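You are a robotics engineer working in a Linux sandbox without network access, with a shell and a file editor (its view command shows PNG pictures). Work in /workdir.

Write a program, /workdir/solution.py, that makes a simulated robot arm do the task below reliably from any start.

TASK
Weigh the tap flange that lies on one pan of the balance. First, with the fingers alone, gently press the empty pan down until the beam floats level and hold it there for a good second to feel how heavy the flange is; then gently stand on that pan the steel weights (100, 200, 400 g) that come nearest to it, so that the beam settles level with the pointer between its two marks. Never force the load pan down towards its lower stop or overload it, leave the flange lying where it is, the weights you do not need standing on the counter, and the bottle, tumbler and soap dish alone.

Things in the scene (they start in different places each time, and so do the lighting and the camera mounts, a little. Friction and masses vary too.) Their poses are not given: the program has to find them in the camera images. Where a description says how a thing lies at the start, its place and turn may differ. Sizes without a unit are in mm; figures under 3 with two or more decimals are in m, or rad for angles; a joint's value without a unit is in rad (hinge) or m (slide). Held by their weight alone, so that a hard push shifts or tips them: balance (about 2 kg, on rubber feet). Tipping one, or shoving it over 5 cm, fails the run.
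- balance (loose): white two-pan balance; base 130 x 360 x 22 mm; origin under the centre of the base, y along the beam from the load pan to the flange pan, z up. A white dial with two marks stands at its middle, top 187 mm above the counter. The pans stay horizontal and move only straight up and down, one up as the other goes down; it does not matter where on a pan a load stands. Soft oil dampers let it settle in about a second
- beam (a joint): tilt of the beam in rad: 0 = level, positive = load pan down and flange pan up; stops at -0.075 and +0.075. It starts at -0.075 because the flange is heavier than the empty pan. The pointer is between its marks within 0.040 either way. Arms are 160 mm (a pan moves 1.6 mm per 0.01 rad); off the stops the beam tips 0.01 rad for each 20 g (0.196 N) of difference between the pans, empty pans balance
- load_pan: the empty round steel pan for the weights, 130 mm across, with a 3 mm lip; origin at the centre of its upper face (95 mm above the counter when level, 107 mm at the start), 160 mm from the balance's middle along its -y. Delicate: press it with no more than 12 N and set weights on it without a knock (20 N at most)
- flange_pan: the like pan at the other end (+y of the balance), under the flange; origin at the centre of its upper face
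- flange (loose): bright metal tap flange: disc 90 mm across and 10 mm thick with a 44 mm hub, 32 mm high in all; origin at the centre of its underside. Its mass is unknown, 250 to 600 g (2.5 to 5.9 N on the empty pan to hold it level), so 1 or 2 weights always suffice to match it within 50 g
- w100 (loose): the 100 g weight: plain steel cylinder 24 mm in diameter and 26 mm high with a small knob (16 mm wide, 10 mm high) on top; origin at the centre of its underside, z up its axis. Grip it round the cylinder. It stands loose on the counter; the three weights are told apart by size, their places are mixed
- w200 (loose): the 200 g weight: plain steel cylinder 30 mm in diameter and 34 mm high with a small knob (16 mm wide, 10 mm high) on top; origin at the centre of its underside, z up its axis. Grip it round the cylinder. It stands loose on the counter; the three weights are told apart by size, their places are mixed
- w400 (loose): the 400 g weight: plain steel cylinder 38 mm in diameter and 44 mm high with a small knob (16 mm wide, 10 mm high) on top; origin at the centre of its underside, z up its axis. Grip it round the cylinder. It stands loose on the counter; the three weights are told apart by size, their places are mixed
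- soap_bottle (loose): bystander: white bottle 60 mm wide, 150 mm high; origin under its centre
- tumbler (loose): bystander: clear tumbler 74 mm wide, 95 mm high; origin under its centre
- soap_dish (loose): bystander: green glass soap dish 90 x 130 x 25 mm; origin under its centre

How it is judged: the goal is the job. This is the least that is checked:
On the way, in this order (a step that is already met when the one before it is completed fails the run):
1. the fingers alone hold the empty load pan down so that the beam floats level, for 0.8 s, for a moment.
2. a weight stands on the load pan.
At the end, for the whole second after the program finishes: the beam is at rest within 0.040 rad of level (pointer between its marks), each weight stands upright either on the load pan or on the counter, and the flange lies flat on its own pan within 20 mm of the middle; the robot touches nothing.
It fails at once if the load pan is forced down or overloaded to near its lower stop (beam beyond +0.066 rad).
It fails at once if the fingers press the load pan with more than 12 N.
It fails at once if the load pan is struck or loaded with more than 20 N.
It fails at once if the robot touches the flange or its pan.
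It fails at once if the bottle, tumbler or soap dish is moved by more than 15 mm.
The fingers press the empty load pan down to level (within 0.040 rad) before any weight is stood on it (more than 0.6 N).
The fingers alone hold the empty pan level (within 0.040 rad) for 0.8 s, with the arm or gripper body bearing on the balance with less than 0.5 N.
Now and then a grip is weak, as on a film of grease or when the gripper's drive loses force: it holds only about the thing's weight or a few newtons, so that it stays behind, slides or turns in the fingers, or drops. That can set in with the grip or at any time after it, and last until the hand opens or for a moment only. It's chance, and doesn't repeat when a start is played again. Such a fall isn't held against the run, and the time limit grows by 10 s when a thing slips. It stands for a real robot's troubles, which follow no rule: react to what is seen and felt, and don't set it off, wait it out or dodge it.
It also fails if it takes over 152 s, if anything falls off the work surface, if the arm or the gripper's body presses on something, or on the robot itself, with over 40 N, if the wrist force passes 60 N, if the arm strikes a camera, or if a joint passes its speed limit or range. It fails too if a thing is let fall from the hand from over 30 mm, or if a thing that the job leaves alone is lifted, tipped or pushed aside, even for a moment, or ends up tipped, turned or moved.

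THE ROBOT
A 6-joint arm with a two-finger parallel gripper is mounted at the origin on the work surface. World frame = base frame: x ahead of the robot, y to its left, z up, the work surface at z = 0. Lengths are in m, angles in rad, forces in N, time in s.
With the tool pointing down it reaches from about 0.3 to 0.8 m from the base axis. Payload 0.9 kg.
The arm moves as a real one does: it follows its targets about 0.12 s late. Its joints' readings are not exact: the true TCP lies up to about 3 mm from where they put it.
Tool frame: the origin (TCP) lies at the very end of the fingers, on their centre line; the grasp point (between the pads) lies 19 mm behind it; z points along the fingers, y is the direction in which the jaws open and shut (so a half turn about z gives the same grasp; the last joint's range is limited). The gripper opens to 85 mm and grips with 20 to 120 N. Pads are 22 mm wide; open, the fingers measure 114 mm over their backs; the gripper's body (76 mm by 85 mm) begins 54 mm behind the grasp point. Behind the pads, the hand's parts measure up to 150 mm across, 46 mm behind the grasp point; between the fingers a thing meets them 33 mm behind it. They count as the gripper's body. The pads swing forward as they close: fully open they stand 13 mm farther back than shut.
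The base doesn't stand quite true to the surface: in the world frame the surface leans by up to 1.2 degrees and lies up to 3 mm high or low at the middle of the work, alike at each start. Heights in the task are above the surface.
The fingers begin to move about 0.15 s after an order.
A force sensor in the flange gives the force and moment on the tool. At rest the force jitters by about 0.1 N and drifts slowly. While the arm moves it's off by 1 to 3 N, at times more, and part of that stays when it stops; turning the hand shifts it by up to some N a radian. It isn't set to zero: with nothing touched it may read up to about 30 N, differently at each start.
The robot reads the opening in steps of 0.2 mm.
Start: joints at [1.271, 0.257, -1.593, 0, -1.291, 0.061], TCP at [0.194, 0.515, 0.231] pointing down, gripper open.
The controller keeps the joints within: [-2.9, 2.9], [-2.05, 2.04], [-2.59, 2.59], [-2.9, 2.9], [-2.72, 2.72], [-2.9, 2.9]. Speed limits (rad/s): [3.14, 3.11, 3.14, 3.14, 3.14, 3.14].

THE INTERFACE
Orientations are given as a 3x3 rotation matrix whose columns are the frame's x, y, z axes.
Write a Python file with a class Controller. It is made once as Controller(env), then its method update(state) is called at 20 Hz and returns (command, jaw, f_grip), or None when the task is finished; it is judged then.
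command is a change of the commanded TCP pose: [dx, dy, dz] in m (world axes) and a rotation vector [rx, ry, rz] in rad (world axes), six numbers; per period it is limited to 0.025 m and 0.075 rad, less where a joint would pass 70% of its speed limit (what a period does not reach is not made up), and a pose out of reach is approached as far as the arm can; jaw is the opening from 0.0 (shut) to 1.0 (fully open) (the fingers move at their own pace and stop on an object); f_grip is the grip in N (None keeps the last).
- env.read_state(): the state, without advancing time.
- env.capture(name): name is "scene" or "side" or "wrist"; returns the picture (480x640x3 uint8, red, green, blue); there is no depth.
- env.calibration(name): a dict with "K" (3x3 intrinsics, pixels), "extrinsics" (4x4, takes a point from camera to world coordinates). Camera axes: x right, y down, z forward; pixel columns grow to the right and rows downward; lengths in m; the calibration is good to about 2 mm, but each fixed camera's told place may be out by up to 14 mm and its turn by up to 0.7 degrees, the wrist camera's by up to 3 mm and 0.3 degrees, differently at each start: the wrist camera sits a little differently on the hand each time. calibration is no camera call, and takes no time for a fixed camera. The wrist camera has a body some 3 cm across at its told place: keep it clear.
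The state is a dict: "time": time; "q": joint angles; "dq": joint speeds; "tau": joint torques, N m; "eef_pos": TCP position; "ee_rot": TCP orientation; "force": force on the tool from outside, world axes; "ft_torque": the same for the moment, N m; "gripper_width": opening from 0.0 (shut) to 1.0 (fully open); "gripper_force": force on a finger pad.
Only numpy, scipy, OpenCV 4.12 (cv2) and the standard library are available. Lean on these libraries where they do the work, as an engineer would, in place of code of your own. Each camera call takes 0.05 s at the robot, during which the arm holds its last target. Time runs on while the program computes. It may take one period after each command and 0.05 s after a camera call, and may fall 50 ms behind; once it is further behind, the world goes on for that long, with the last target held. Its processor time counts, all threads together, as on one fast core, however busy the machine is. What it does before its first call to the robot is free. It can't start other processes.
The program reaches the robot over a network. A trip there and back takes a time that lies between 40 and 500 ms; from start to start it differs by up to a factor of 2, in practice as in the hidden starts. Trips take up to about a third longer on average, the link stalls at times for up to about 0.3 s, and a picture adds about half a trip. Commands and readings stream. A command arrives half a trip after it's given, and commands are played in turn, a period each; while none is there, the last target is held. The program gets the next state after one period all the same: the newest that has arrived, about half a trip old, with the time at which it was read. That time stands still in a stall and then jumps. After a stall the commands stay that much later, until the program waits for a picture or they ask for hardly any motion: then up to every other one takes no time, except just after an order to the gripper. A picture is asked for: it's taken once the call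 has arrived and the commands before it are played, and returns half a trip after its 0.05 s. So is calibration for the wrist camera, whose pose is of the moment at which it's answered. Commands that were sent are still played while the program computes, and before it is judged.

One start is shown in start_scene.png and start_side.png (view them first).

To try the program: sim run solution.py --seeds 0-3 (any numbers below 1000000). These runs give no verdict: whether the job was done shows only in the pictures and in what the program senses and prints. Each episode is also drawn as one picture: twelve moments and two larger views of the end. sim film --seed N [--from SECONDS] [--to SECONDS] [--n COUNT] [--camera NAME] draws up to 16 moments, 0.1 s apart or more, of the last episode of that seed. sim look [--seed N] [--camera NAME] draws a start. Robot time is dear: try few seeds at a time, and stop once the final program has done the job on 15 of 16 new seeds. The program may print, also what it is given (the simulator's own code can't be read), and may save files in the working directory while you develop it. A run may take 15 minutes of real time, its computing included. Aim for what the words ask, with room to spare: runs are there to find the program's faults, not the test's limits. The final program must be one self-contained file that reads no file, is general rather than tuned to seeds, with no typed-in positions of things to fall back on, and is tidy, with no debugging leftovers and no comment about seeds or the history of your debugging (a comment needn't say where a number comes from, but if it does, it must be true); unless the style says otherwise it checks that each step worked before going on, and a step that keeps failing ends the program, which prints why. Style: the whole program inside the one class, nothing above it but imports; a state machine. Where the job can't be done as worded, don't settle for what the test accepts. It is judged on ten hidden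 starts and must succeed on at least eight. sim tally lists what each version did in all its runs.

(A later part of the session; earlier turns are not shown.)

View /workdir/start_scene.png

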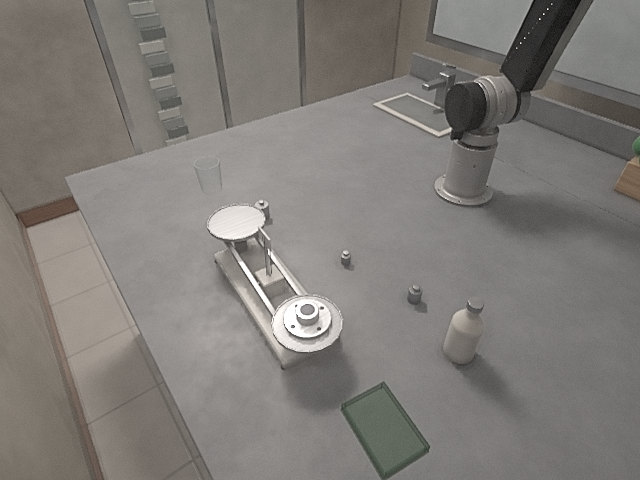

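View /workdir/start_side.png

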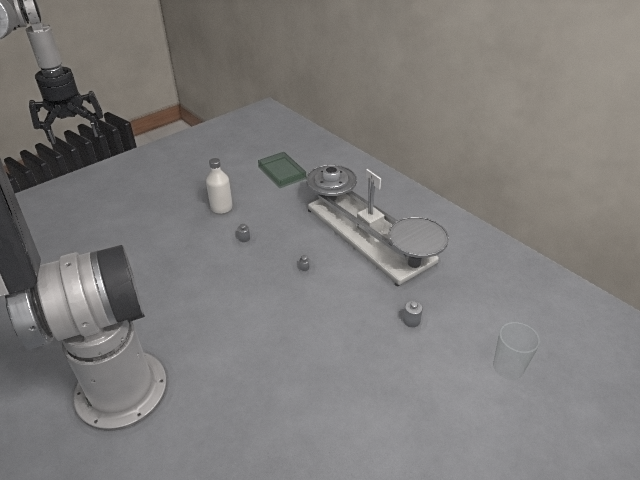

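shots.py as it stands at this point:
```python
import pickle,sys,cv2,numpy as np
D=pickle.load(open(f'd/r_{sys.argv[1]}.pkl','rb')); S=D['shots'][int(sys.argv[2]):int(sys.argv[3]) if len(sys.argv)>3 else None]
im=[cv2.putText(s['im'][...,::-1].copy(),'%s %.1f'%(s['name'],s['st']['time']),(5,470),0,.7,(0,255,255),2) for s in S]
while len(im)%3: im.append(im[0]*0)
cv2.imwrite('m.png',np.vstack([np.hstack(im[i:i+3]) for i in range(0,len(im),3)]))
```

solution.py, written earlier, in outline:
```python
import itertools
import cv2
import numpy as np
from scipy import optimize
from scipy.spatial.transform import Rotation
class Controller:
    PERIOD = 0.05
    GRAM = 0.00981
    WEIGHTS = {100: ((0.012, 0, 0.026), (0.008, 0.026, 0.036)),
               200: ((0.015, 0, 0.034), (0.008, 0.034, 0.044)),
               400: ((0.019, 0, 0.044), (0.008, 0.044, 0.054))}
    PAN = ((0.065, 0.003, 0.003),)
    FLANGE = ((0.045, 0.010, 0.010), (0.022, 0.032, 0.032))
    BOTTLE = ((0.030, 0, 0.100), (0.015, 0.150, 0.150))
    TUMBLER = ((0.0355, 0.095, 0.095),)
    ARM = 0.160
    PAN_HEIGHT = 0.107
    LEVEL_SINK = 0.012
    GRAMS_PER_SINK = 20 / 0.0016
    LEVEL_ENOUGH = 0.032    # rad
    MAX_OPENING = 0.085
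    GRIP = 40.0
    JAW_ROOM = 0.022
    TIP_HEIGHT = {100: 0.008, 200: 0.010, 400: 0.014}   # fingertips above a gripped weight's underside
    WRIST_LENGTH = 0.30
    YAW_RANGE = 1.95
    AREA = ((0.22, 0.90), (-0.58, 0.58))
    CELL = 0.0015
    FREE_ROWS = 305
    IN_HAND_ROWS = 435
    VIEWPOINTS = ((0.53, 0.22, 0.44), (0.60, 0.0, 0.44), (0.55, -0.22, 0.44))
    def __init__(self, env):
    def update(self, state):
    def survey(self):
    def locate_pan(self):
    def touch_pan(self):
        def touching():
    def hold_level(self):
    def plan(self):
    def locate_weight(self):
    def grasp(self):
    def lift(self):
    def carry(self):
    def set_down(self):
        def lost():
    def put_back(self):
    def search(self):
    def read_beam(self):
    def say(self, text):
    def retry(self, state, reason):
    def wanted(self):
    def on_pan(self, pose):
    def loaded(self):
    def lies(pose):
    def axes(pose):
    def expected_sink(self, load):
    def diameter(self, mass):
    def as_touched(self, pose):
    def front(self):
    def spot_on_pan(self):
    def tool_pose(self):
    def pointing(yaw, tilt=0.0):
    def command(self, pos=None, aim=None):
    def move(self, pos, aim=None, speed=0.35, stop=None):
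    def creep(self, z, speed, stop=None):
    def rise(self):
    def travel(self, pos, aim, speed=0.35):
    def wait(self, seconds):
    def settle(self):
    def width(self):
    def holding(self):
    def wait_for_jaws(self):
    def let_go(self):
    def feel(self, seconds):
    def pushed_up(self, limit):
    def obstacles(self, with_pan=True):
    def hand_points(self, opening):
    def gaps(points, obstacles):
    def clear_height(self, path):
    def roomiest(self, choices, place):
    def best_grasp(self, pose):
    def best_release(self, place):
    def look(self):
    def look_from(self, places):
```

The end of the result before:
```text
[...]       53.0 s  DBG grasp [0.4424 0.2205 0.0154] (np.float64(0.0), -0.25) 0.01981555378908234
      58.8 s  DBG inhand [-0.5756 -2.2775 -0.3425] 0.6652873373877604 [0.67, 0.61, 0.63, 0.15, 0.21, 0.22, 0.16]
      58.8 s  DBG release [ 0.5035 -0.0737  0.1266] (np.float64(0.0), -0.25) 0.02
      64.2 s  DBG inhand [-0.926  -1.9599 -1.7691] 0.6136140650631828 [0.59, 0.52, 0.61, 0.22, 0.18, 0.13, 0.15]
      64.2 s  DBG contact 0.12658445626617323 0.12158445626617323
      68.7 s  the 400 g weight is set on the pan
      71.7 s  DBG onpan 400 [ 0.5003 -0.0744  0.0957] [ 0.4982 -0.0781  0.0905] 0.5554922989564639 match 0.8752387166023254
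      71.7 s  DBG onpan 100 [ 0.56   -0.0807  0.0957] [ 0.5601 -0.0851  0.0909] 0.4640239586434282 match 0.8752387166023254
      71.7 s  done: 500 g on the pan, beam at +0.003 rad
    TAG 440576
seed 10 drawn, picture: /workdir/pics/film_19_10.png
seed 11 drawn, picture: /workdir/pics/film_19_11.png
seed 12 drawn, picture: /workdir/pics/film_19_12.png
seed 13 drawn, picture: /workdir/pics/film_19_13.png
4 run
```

```bash
cd /workdir; python3 shots.py 634456 0 6; cp m.png m1.png; python3 shots.py 599223 0 9
```

View /workdir/m1.png

View /workdir/m.png

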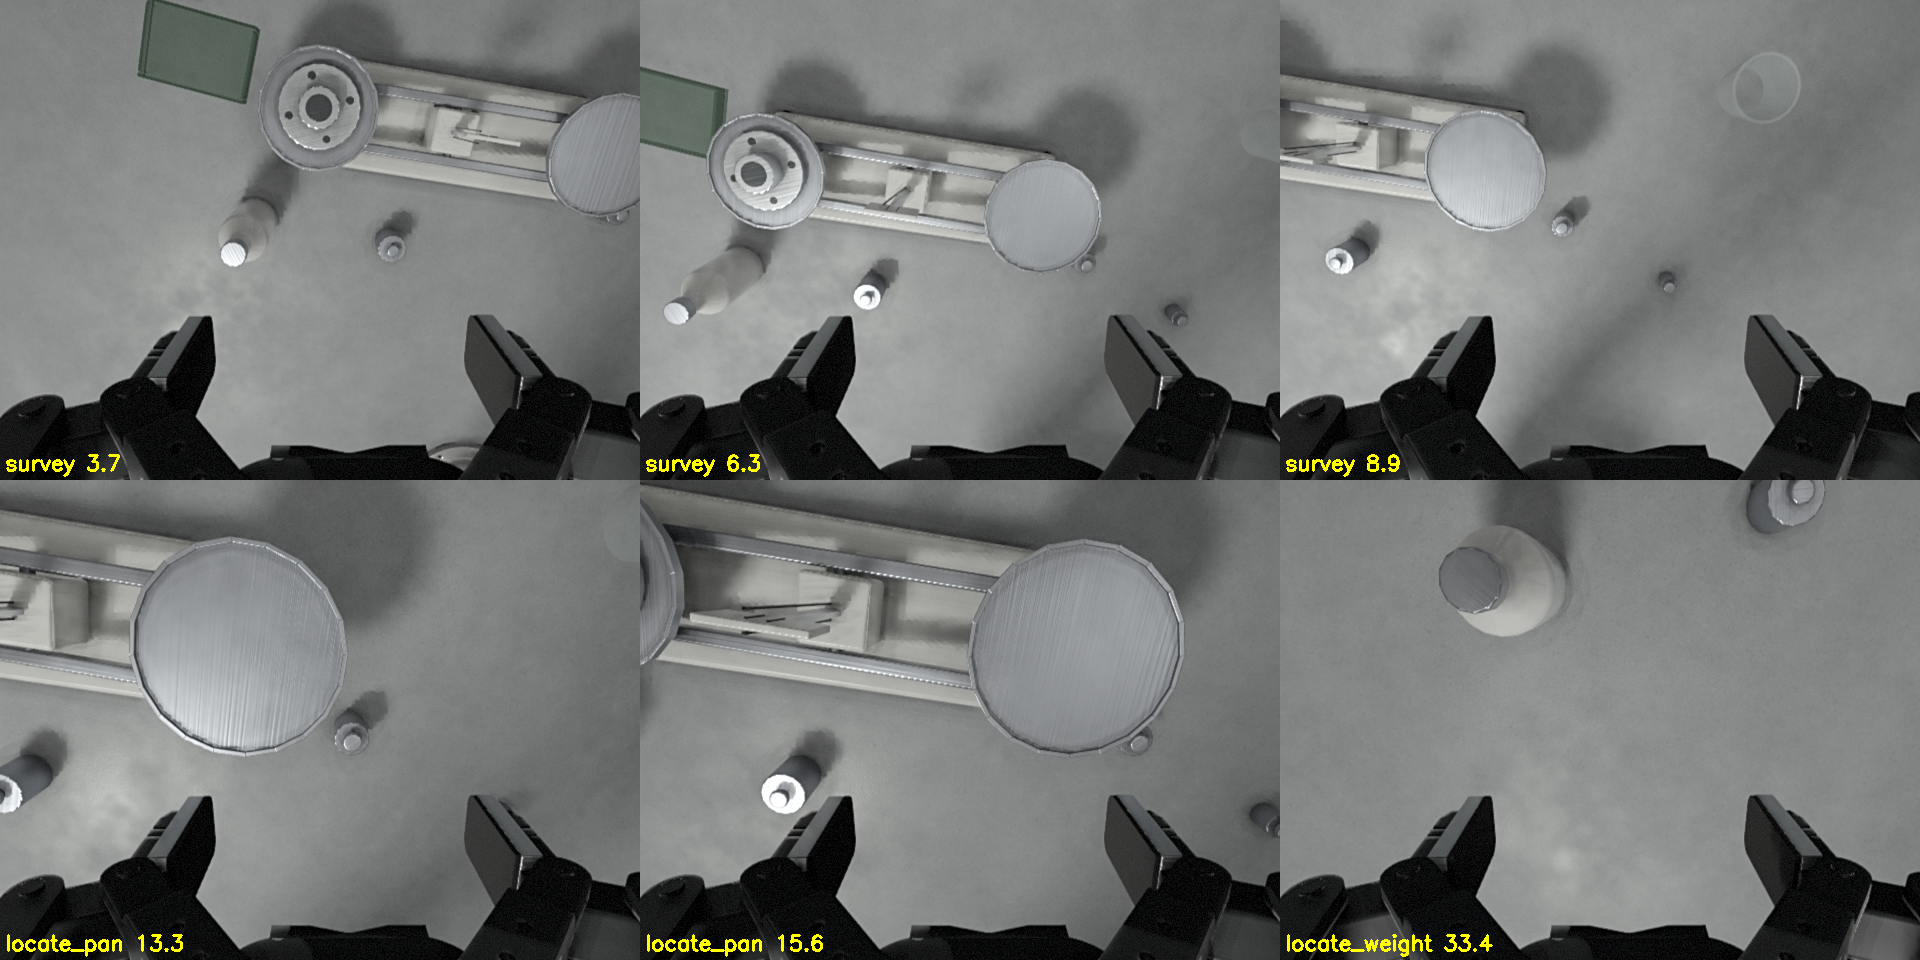

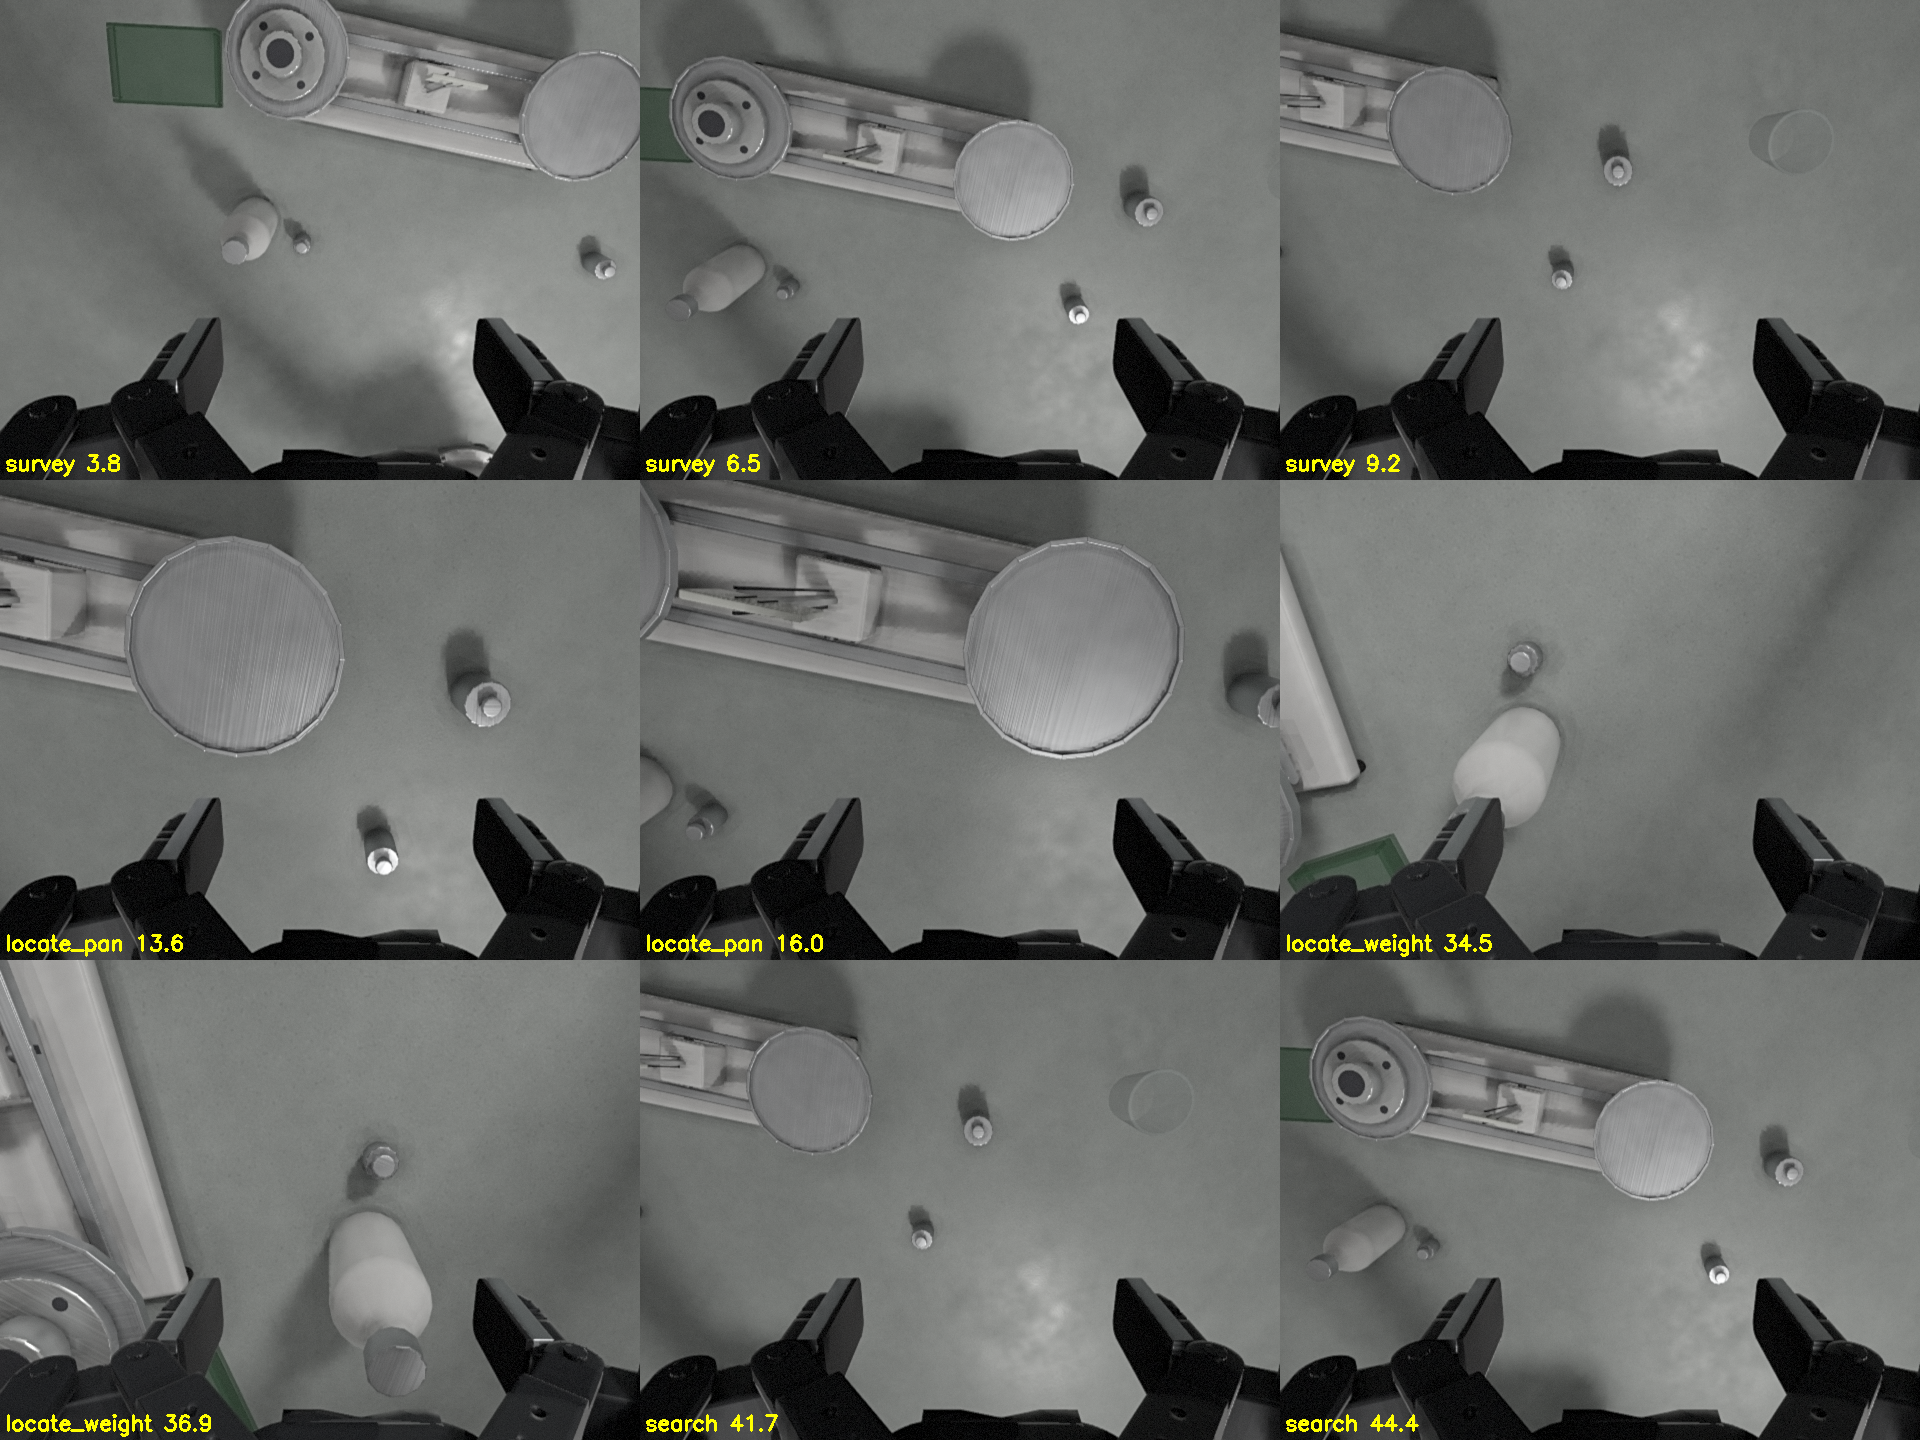

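```bash
cd /workdir; cat > t2.py <<'E'
import pickle,glob,numpy as np,cv2
from scipy.optimize import least_squares
from solution import Controller as C
np.set_printoptions(precision=4,suppress=True,linewidth=200)
def load(tag):
    D=pickle.load(open(f'd/r_{tag}.pkl','rb')); c=C.__new__(C); c.__dict__.update(D); return c
if __name__=='__main__':
  Q=[];X=[]
  for tag in ('090538','476632','225873','440576','599223'):
    c=load(tag); print(tag, getattr(c,'height_error',None))
    for s in c.tr[::10]: Q.append(s['q']); X.append(np.r_[s['eef_pos'],s['ee_rot'][:,2]])
    tr=c.tr
    for i in range(6,len(tr)-4):
        if tr[i]['name']=='set_down' and tr[i]['opening']==0:
            f=[s['force'][2] for s in tr[i-4:i+4]]
            d=np.median(f[4:])-np.median(f[:4])
            if d>0.8 and f[4]-f[3]>0.4: print('  step',round(tr[i]['time'],1),tr[i]['eef_pos'][2].round(4),round(d,2),'min cmd',min(s['cmd'][2] for s in tr[i:i+25]).round(4))
    S=[s for s in c.shots if s['name']=='locate_weight']
    for a,b in list(zip(S[::2],S[1::2]))[:2]:
        V=[c.make_view(s['im'],s['pose']) for s in (a,b)]; m=a['job']
        R=b['st']['ee_rot']; p=b['st']['eef_pos']-R@np.array([-.02,-.03,0]); p[2]=0
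        p=c.fit(V,c.WEIGHTS[m],p,(10,6,3,2))[0]
        for dr in (0,.0003,.0006,.0009):
            sh=tuple((r-dr,z0,z1) for r,z0,z1 in c.WEIGHTS[m]); print('  ',m,dr,*c.fit(V,sh,p,(3,2,2)), [round(c.fit([v],sh,p,(3,2,2))[0][2],4) for v in V])
  Q=np.array(Q);X=np.array(X)
  def res(p):
    h,l1,l2,lw,off,a=p; W=X[:,:3]-lw*X[:,3:]
    r=a+l1*np.sin(Q[:,1])+l2*np.sin(Q[:,1]-Q[:,2]); z=h+l1*np.cos(Q[:,1])+l2*np.cos(Q[:,1]-Q[:,2])
    return np.r_[W[:,0]-(r*np.cos(Q[:,0])+off*np.sin(Q[:,0])),W[:,1]-(r*np.sin(Q[:,0])-off*np.cos(Q[:,0])),W[:,2]-z]
  o=least_squares(res,[.3,.4,.4,.3,.03,0]); print(o.x,np.abs(o.fun).max())
E
python3 t2.py
```

```text
090538 None
  step 44.5 0.124 3.62 min cmd 0.122
  step 64.1 0.1226 2.03 min cmd 0.1123
  step 64.2 0.122 1.26 min cmd 0.1123
   200 0 [ 0.514  -0.0411 -0.0017] 0.6129313818902009 [np.float64(-0.0161), np.float64(-0.0134)]
   200 0.0003 [ 0.5143 -0.0414 -0.0011] 0.6307643113309119 [np.float64(-0.0117), np.float64(-0.0081)]
   200 0.0006 [ 0.5144 -0.0415 -0.0012] 0.6585276972313081 [np.float64(-0.0069), np.float64(-0.0034)]
   200 0.0009 [ 0.5146 -0.0416 -0.0009] 0.7082352479506231 [np.float64(-0.002), np.float64(0.0018)]
   400 0 [ 0.471   0.1457 -0.0029] 0.5867286888061196 [np.float64(-0.016), np.float64(-0.0064)]
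   400 0.0003 [ 0.4713  0.1459 -0.0012] 0.6498080761784031 [np.float64(-0.0113), np.float64(-0.0026)]
   400 0.0006 [ 0.4716  0.146  -0.0002] 0.7026279031877528 [np.float64(-0.0071), np.float64(0.0006)]
   400 0.0009 [ 0.4717  0.1461 -0.0002] 0.7045352150740066 [np.float64(-0.0031), np.float64(0.0035)]
476632 None
  step 45.6 0.1254 2.85 min cmd 0.115
  step 46.5 0.118 0.82 min cmd 0.115
  step 46.6 0.1176 0.88 min cmd 0.115
   400 0 [ 0.4222 -0.0544 -0.003 ] 0.5714865380415893 [np.float64(-0.011), np.float64(-0.015)]
   400 0.0003 [ 0.4225 -0.0547 -0.0021] 0.6394301735643634 [np.float64(-0.0081), np.float64(-0.0116)]
   400 0.0006 [ 0.4226 -0.0549 -0.0017] 0.6663468389348582 [np.float64(-0.0046), np.float64(-0.0085)]
   400 0.0009 [ 0.4225 -0.0549 -0.0019] 0.6275574395483717 [np.float64(-0.0014), np.float64(-0.0052)]
225873 0.0031278353472905113
  step 49.0 0.118 1.21 min cmd 0.1164
  step 70.2 0.1367 0.89 min cmd 0.1211
   100 0 [ 0.4933 -0.2225 -0.0034] 0.5675547593089774 [np.float64(-0.0143), np.float64(-0.0102)]
   100 0.0003 [ 0.4936 -0.2225 -0.003 ] 0.6322542114216861 [np.float64(-0.009), np.float64(-0.0073)]
   100 0.0006 [ 0.4936 -0.2226 -0.0029] 0.6224855074123794 [np.float64(-0.0029), np.float64(-0.0026)]
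   100 0.0009 [ 0.4936 -0.2228 -0.0025] 0.6257402381454755 [np.float64(0.0032), np.float64(0.0016)]
   200 0 [0.4993 0.1736 0.0012] 0.5477480124204841 [np.float64(-0.0111), np.float64(-0.0117)]
   200 0.0003 [0.4995 0.1736 0.0018] 0.6060793189894962 [np.float64(-0.0056), np.float64(-0.0066)]
   200 0.0006 [0.4996 0.1736 0.0022] 0.6157761096837271 [np.float64(0.0001), np.float64(-0.0022)]
   200 0.0009 [0.4997 0.1736 0.0027] 0.6304176954350352 [np.float64(0.006), np.float64(0.0026)]
440576 0.0008315526058517569
  step 67.9 0.1223 2.16 min cmd 0.1216
   100 0 [ 0.4248  0.0126 -0.0029] 0.4762330254903855 [np.float64(-0.018), np.float64(-0.0145)]
   100 0.0003 [ 0.4247  0.0126 -0.0016] 0.4920506347751609 [np.float64(-0.0129), np.float64(-0.0118)]
   100 0.0006 [ 0.4246  0.0128 -0.0012] 0.531031791610152 [np.float64(-0.0091), np.float64(-0.0073)]
   100 0.0009 [ 0.4248  0.0129 -0.0005] 0.608962509682144 [np.float64(-0.0061), np.float64(-0.003)]
   400 0 [ 0.4398  0.2205 -0.0022] 0.5774609491966213 [np.float64(-0.0164), np.float64(-0.0096)]
   400 0.0003 [ 0.4401  0.2206 -0.0011] 0.6395414869688612 [np.float64(-0.0115), np.float64(-0.006)]
   400 0.0006 [0.4403 0.2207 0.    ] 0.7013991425924067 [np.float64(-0.0074), np.float64(-0.002)]
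   400 0.0009 [0.4405 0.2207 0.0007] 0.7267970248295683 [np.float64(-0.0034), np.float64(0.0017)]
599223 0.005737360387918278
   100 0 [ 0.4322  0.2696 -0.005 ] 0.546034152448766 [np.float64(-0.0231), np.float64(-0.0191)]
   100 0.0003 [ 0.432   0.2694 -0.0037] 0.6273194748314579 [np.float64(-0.0157), np.float64(-0.0122)]
   100 0.0006 [ 0.4318  0.2692 -0.0029] 0.696277592464404 [np.float64(-0.0087), np.float64(-0.0065)]
   100 0.0009 [ 0.4317  0.2691 -0.0024] 0.6986240318423209 [np.float64(-0.0013), np.float64(-0.0008)]
   100 0 [ 0.4323  0.2693 -0.0044] 0.5914592519983356 [np.float64(-0.0212), np.float64(-0.0194)]
   100 0.0003 [ 0.4321  0.2692 -0.0039] 0.6525706119334529 [np.float64(-0.0149), np.float64(-0.0121)]
   100 0.0006 [ 0.4319  0.2691 -0.0035] 0.7363888439324261 [np.float64(-0.0081), np.float64(-0.0052)]
   100 0.0009 [ 0.4319  0.2691 -0.0034] 0.7265171336812766 [np.float64(-0.0012), np.float64(0.001)]
[0.2756 0.4101 0.4612 0.3135 0.0332 0.0013] 0.007719069207005935
```

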